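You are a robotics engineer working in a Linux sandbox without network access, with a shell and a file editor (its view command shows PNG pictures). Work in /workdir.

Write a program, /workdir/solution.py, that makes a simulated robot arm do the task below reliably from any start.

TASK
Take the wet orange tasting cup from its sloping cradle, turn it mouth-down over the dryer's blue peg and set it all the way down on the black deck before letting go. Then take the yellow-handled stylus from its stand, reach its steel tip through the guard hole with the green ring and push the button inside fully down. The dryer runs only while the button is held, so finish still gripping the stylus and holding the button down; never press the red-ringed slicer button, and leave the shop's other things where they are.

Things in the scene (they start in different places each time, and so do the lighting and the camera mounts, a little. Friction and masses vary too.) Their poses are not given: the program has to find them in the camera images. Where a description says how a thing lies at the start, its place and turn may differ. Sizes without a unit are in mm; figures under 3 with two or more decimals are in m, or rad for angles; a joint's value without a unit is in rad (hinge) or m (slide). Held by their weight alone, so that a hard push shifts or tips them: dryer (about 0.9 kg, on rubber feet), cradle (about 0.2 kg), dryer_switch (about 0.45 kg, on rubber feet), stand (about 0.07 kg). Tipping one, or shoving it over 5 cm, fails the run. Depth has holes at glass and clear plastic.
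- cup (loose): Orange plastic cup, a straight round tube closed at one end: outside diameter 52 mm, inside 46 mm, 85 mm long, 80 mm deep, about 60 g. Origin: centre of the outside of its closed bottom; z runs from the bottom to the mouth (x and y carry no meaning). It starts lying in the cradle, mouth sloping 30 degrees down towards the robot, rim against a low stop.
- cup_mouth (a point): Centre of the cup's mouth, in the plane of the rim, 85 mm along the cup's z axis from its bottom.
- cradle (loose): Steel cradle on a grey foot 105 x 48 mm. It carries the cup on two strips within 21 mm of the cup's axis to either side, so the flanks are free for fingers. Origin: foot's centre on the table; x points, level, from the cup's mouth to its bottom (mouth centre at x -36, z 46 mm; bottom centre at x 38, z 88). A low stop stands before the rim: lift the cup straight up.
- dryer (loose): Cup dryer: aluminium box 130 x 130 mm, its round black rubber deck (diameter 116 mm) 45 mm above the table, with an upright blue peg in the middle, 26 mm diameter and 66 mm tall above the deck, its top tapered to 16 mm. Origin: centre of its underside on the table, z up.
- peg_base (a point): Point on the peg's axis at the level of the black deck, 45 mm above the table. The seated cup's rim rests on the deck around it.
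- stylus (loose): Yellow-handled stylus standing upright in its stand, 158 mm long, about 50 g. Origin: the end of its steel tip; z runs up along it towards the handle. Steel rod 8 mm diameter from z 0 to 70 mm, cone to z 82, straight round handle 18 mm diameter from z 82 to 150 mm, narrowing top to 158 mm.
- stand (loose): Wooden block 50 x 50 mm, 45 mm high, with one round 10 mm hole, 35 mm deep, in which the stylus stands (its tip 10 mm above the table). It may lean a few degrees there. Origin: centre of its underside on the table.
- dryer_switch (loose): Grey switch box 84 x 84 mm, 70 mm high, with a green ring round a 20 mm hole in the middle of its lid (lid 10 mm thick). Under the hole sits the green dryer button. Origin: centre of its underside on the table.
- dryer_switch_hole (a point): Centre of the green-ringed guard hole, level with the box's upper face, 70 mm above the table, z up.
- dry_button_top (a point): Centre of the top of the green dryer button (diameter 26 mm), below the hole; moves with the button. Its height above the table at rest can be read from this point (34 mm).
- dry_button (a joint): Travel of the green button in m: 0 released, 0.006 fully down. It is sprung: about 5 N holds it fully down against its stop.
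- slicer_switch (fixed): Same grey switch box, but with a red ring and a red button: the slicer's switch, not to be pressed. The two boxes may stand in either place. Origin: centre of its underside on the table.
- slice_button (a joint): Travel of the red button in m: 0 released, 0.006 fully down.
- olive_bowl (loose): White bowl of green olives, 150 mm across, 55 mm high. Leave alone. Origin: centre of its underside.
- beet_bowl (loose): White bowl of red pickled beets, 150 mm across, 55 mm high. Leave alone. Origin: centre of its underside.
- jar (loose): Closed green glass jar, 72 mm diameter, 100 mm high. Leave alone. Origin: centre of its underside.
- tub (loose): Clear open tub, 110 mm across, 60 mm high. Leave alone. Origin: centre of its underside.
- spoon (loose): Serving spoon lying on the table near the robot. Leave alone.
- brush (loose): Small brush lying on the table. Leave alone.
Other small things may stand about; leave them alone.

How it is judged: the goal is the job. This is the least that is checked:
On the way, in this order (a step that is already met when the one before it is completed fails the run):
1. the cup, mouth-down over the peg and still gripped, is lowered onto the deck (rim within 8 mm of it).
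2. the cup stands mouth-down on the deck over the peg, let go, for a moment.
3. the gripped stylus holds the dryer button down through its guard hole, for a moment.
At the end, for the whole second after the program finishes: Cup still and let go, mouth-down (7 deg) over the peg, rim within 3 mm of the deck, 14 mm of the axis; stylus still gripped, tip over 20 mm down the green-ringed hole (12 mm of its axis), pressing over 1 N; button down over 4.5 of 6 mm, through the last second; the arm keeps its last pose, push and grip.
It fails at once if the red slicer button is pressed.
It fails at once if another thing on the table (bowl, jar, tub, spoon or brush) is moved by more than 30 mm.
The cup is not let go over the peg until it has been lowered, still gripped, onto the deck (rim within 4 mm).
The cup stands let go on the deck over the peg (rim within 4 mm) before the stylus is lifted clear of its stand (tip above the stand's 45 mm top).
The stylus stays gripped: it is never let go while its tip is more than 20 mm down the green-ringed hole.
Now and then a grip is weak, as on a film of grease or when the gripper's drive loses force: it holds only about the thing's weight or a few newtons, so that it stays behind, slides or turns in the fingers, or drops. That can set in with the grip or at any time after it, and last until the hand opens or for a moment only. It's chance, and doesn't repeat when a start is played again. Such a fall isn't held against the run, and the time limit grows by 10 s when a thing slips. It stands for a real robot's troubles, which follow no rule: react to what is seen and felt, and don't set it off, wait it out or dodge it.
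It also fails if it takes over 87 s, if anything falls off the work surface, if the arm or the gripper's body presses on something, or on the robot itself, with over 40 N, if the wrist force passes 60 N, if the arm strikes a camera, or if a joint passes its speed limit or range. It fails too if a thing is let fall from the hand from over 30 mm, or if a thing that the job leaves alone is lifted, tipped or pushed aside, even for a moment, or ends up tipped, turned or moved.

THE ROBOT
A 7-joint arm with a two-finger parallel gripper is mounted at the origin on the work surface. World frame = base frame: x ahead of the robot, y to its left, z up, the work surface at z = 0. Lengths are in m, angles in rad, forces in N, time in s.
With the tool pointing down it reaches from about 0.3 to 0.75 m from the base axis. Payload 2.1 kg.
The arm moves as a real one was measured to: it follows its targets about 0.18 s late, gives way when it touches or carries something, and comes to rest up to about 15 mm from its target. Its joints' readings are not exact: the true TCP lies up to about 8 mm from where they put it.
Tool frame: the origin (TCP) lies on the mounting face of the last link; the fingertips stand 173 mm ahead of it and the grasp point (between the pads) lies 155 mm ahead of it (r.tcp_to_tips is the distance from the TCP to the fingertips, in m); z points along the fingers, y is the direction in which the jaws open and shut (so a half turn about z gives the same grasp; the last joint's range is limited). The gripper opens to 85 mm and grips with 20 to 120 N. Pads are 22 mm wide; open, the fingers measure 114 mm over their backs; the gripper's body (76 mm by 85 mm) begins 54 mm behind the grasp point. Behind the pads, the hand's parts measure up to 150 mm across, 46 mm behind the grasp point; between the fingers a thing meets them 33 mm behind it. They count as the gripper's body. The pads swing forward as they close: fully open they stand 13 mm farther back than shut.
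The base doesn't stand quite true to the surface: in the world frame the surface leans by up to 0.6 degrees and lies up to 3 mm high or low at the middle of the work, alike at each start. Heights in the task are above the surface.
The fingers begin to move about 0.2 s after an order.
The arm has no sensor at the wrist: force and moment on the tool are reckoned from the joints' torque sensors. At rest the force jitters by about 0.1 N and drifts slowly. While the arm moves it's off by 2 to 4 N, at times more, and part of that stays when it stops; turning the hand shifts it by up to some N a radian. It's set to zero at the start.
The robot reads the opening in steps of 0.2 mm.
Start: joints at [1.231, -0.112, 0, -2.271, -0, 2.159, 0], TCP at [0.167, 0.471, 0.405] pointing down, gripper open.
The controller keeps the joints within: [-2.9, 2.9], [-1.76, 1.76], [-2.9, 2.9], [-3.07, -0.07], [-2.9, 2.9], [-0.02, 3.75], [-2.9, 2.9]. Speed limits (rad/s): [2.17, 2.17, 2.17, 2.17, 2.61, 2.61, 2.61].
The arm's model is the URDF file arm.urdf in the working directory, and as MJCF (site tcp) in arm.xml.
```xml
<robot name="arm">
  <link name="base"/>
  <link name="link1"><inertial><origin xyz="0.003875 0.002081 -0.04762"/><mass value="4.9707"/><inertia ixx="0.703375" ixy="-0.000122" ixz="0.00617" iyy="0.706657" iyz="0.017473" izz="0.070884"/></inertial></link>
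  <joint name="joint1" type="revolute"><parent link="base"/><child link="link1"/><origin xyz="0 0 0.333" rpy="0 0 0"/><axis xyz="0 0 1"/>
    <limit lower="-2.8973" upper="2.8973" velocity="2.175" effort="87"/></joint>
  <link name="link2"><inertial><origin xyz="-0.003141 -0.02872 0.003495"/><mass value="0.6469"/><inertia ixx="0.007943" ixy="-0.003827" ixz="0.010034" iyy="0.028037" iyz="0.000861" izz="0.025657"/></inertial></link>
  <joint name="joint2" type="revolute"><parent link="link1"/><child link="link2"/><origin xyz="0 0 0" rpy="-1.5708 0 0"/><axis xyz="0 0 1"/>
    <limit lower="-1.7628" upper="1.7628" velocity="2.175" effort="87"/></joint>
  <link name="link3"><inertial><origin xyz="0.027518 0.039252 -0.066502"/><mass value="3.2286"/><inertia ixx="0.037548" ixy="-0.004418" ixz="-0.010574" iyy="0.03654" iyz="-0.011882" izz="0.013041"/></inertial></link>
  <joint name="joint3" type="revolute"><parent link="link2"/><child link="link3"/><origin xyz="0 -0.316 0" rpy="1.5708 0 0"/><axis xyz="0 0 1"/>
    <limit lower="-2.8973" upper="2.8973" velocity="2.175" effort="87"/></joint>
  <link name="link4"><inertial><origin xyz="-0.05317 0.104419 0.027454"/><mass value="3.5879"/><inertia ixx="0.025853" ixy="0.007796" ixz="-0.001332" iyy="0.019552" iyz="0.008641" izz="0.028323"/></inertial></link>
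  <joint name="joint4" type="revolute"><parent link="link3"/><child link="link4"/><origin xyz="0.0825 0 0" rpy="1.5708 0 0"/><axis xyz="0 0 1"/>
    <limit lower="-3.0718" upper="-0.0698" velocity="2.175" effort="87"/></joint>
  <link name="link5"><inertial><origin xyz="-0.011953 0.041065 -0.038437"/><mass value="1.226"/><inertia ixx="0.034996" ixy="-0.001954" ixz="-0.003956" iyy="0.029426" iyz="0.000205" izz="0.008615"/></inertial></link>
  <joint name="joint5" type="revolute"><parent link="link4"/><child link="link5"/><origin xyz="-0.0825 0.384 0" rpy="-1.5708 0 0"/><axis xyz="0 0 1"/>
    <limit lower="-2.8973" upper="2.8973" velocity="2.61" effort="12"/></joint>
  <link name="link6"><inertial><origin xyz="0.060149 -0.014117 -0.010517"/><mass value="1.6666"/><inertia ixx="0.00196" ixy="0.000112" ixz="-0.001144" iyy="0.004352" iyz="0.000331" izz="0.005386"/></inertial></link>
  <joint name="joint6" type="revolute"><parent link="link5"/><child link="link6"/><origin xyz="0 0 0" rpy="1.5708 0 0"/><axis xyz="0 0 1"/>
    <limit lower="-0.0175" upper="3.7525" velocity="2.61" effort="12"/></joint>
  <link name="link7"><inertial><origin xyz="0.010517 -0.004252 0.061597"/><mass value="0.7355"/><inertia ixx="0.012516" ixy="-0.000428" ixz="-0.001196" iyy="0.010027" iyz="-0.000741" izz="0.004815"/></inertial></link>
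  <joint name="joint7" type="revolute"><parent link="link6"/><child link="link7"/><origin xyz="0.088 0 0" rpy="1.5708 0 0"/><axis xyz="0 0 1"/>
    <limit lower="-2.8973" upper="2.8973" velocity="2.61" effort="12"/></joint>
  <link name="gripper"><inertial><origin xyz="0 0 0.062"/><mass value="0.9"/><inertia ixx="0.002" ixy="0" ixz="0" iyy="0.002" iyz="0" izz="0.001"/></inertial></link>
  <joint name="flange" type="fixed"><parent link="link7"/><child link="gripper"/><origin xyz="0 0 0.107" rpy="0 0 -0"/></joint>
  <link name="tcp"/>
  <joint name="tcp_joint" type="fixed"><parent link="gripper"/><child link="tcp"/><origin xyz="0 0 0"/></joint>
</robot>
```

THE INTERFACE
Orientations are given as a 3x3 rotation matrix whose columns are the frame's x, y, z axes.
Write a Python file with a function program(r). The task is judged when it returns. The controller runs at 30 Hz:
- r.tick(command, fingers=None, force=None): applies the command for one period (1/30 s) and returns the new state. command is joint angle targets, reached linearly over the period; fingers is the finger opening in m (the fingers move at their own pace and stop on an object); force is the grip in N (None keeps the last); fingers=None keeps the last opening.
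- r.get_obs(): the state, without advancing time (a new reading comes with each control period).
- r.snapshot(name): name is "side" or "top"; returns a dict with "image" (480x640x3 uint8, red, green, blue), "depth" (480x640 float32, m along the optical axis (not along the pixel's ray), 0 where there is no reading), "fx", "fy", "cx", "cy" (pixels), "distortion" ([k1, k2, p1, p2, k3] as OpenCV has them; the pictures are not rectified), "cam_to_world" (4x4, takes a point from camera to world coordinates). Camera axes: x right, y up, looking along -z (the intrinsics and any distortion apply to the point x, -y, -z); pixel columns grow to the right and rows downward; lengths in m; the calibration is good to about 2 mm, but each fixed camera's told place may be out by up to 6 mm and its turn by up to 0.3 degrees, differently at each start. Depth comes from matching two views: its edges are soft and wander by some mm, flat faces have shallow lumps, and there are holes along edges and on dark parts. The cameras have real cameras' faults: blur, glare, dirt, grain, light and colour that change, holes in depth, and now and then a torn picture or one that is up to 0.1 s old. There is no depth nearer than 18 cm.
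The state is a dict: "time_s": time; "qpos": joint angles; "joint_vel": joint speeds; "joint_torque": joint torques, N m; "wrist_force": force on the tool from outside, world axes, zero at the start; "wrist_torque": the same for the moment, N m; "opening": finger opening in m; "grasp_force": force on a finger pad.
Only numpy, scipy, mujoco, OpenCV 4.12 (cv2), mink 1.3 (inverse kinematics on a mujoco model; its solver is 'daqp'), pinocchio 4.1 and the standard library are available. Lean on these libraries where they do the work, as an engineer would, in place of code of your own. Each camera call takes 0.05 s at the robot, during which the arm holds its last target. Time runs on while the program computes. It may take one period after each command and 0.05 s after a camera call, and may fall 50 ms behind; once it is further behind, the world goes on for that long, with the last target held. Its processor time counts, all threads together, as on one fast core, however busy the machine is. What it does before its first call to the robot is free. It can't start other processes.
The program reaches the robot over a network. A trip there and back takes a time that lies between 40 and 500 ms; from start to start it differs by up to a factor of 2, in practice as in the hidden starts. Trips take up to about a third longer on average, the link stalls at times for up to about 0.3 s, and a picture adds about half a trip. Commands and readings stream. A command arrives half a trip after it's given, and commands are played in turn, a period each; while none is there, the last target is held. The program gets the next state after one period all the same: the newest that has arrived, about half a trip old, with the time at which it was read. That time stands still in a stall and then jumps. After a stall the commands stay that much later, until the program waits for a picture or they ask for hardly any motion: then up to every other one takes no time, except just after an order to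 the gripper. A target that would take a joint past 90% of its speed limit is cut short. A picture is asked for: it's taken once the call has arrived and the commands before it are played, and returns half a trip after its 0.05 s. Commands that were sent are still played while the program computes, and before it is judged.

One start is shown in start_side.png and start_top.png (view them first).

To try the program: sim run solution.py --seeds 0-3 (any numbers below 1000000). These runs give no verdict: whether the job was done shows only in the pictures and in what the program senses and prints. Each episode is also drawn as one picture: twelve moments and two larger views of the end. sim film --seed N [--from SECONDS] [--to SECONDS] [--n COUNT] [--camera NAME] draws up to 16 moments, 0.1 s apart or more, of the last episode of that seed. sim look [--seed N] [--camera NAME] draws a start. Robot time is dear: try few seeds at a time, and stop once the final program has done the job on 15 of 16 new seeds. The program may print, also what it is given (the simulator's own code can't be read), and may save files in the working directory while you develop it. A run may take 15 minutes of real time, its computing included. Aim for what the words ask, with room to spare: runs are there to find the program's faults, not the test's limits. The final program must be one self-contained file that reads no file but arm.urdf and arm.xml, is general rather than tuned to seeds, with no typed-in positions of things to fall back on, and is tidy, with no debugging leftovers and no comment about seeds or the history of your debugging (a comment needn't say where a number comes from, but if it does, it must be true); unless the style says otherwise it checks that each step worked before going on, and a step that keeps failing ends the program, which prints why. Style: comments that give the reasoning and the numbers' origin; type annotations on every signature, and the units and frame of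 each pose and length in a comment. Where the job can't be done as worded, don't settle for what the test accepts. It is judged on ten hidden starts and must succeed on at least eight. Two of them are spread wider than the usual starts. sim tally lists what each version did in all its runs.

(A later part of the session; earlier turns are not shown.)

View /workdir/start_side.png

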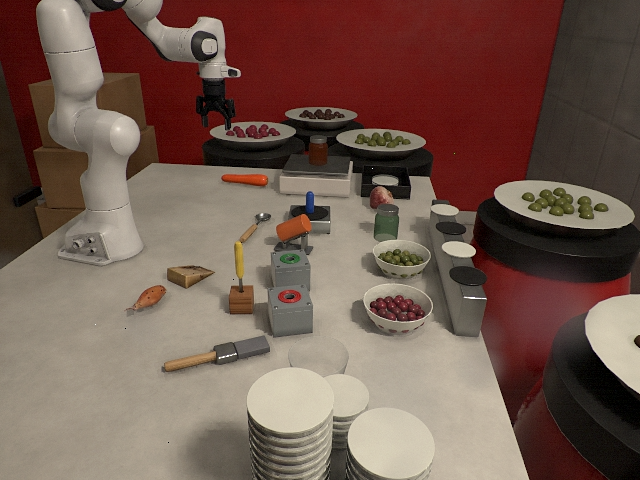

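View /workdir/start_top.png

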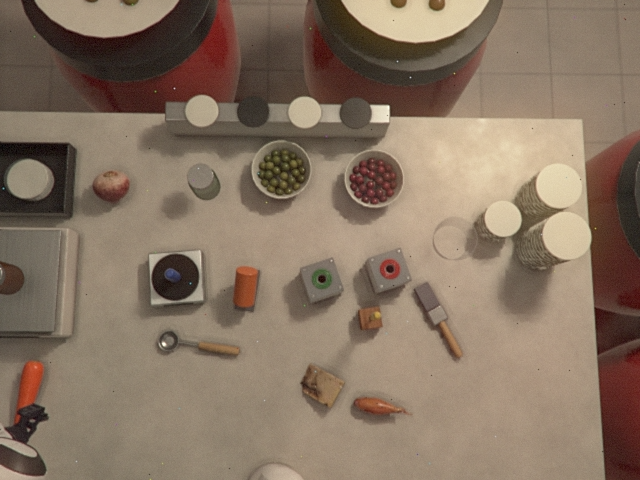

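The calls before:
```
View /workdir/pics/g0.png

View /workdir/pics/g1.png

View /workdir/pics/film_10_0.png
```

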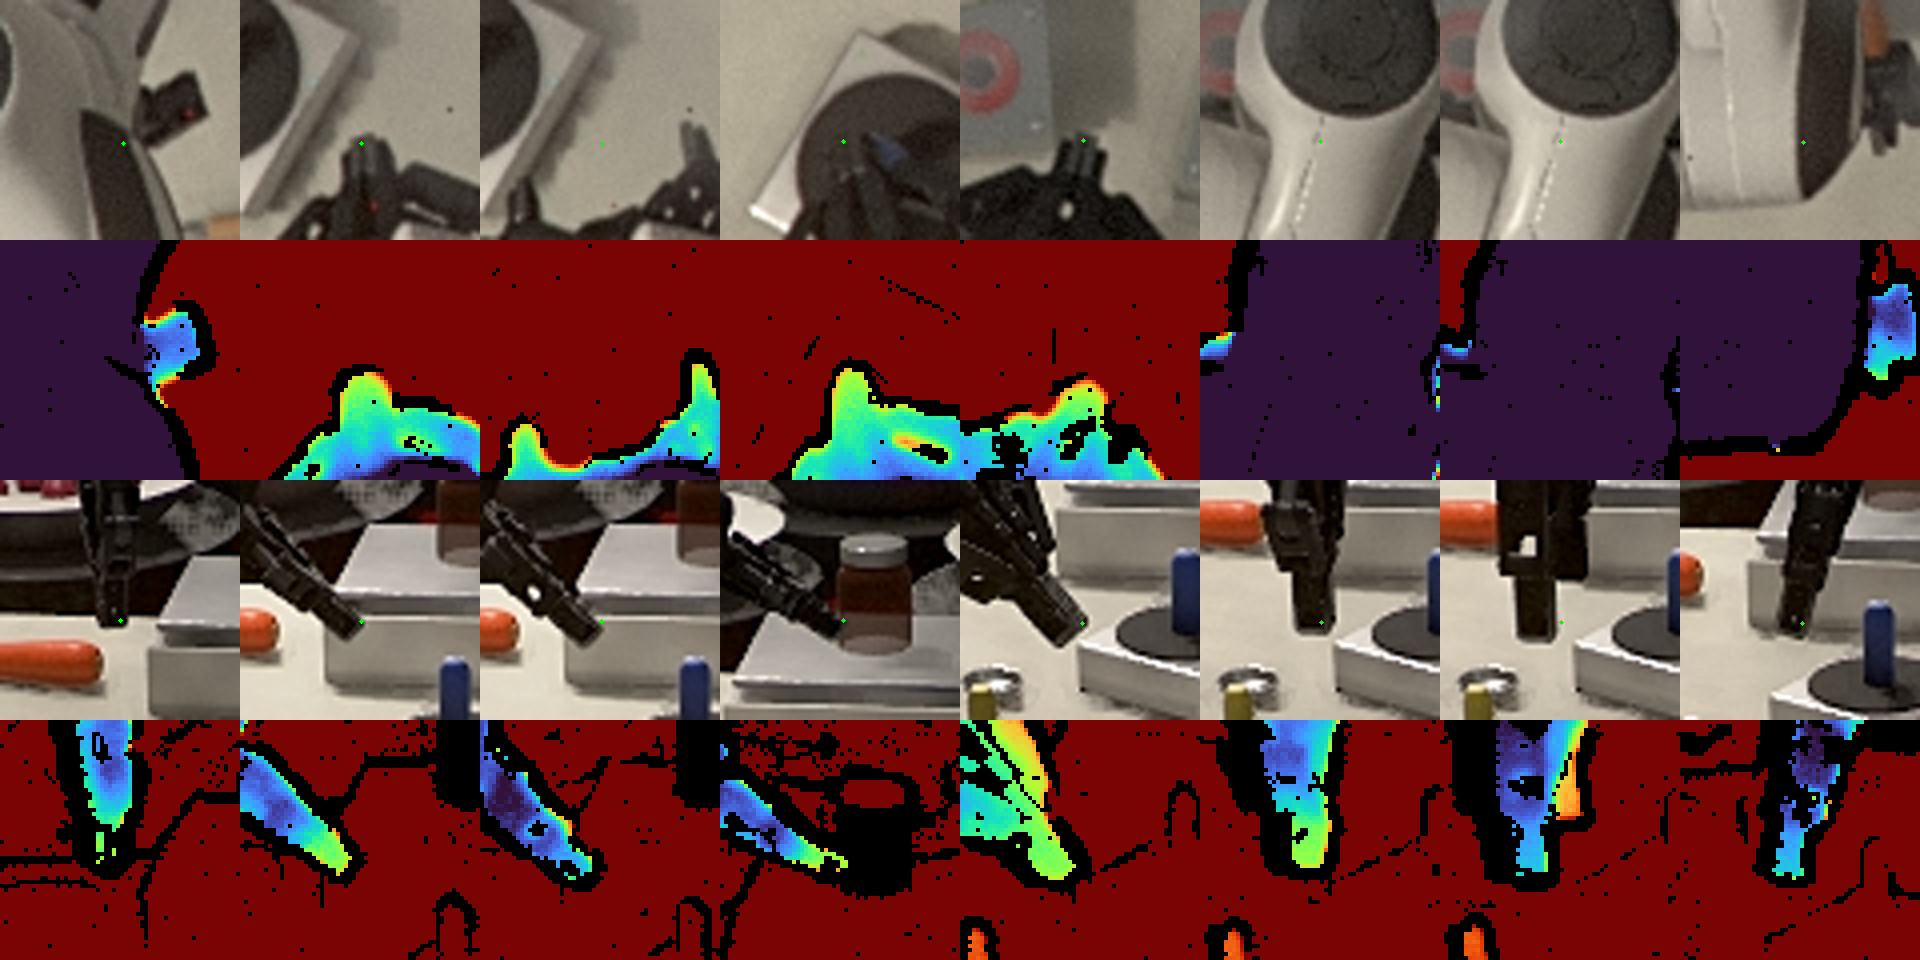

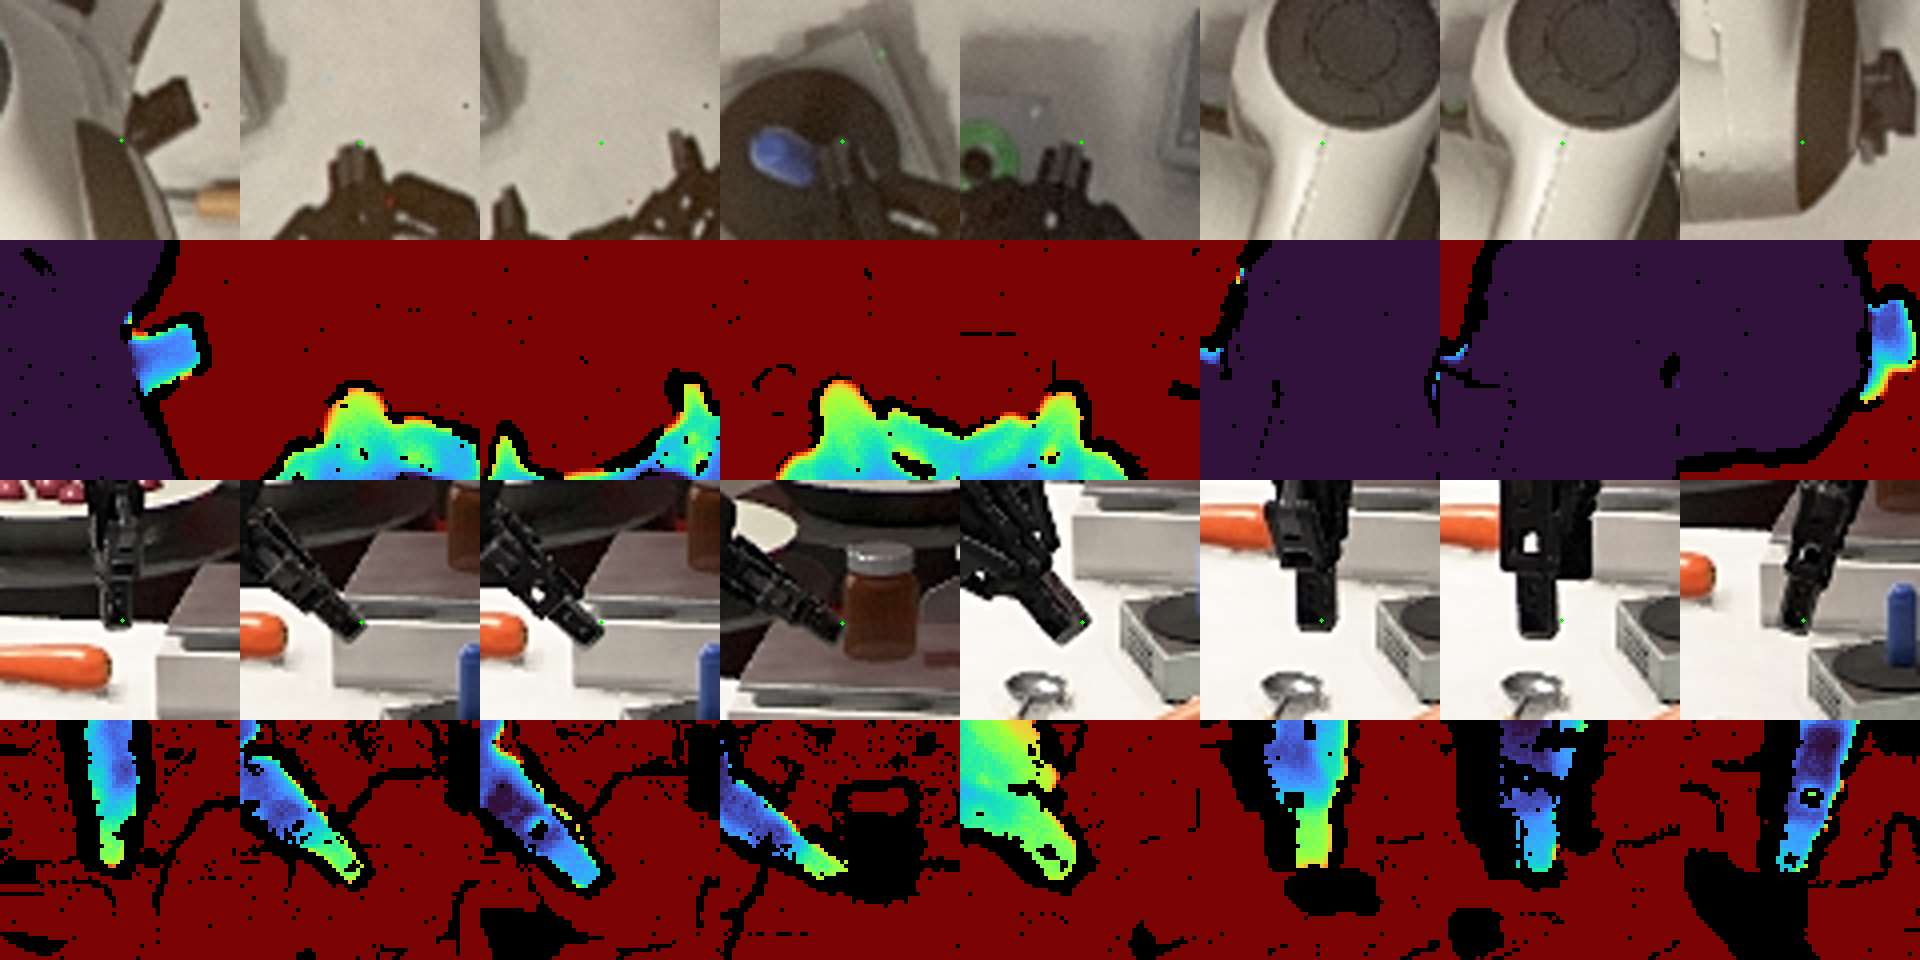

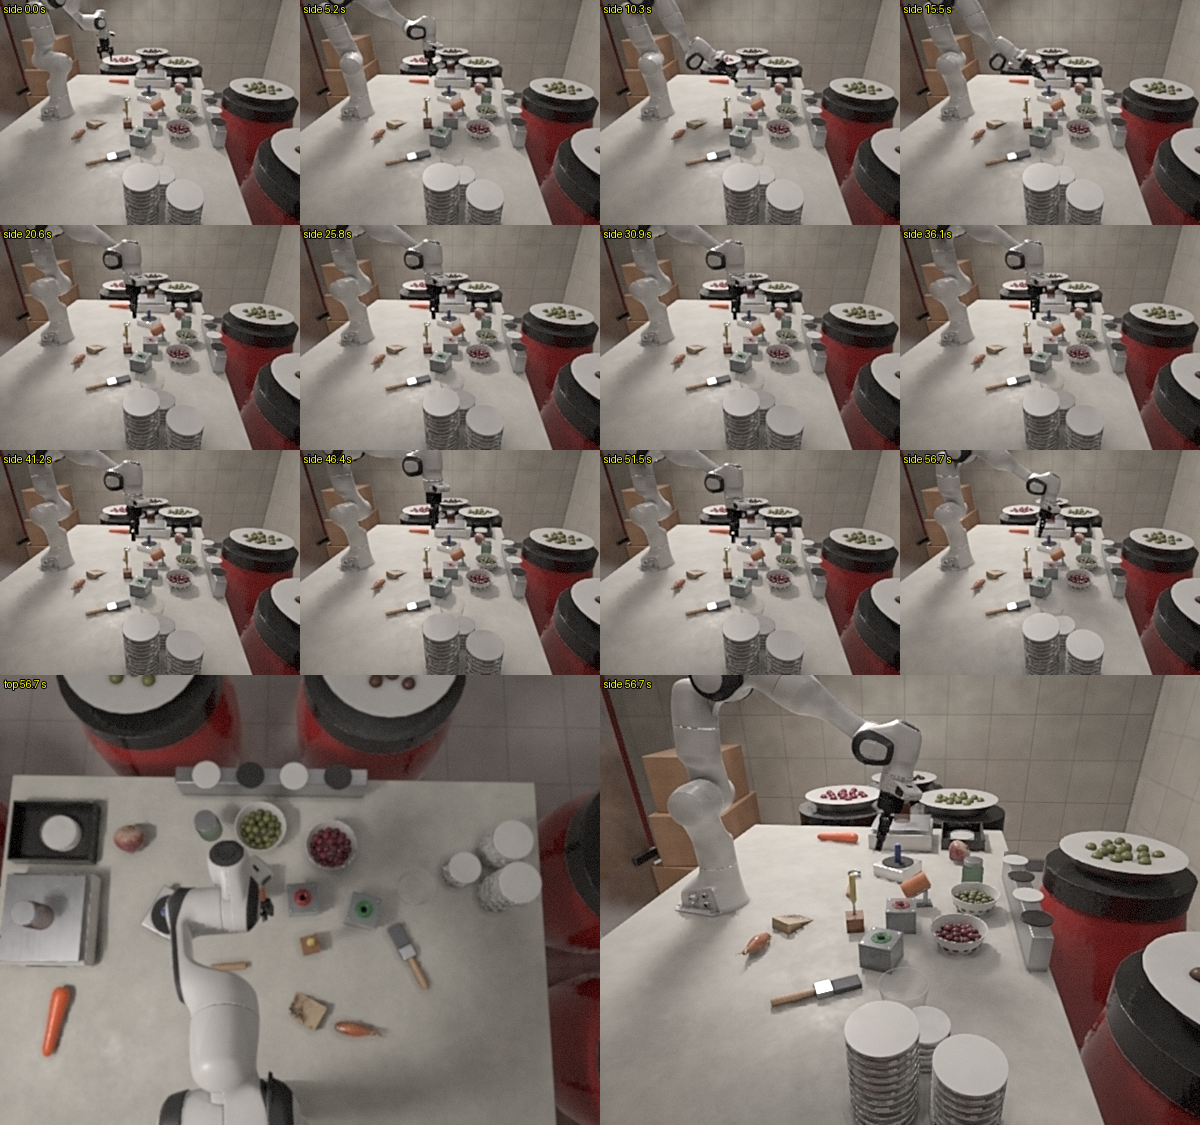

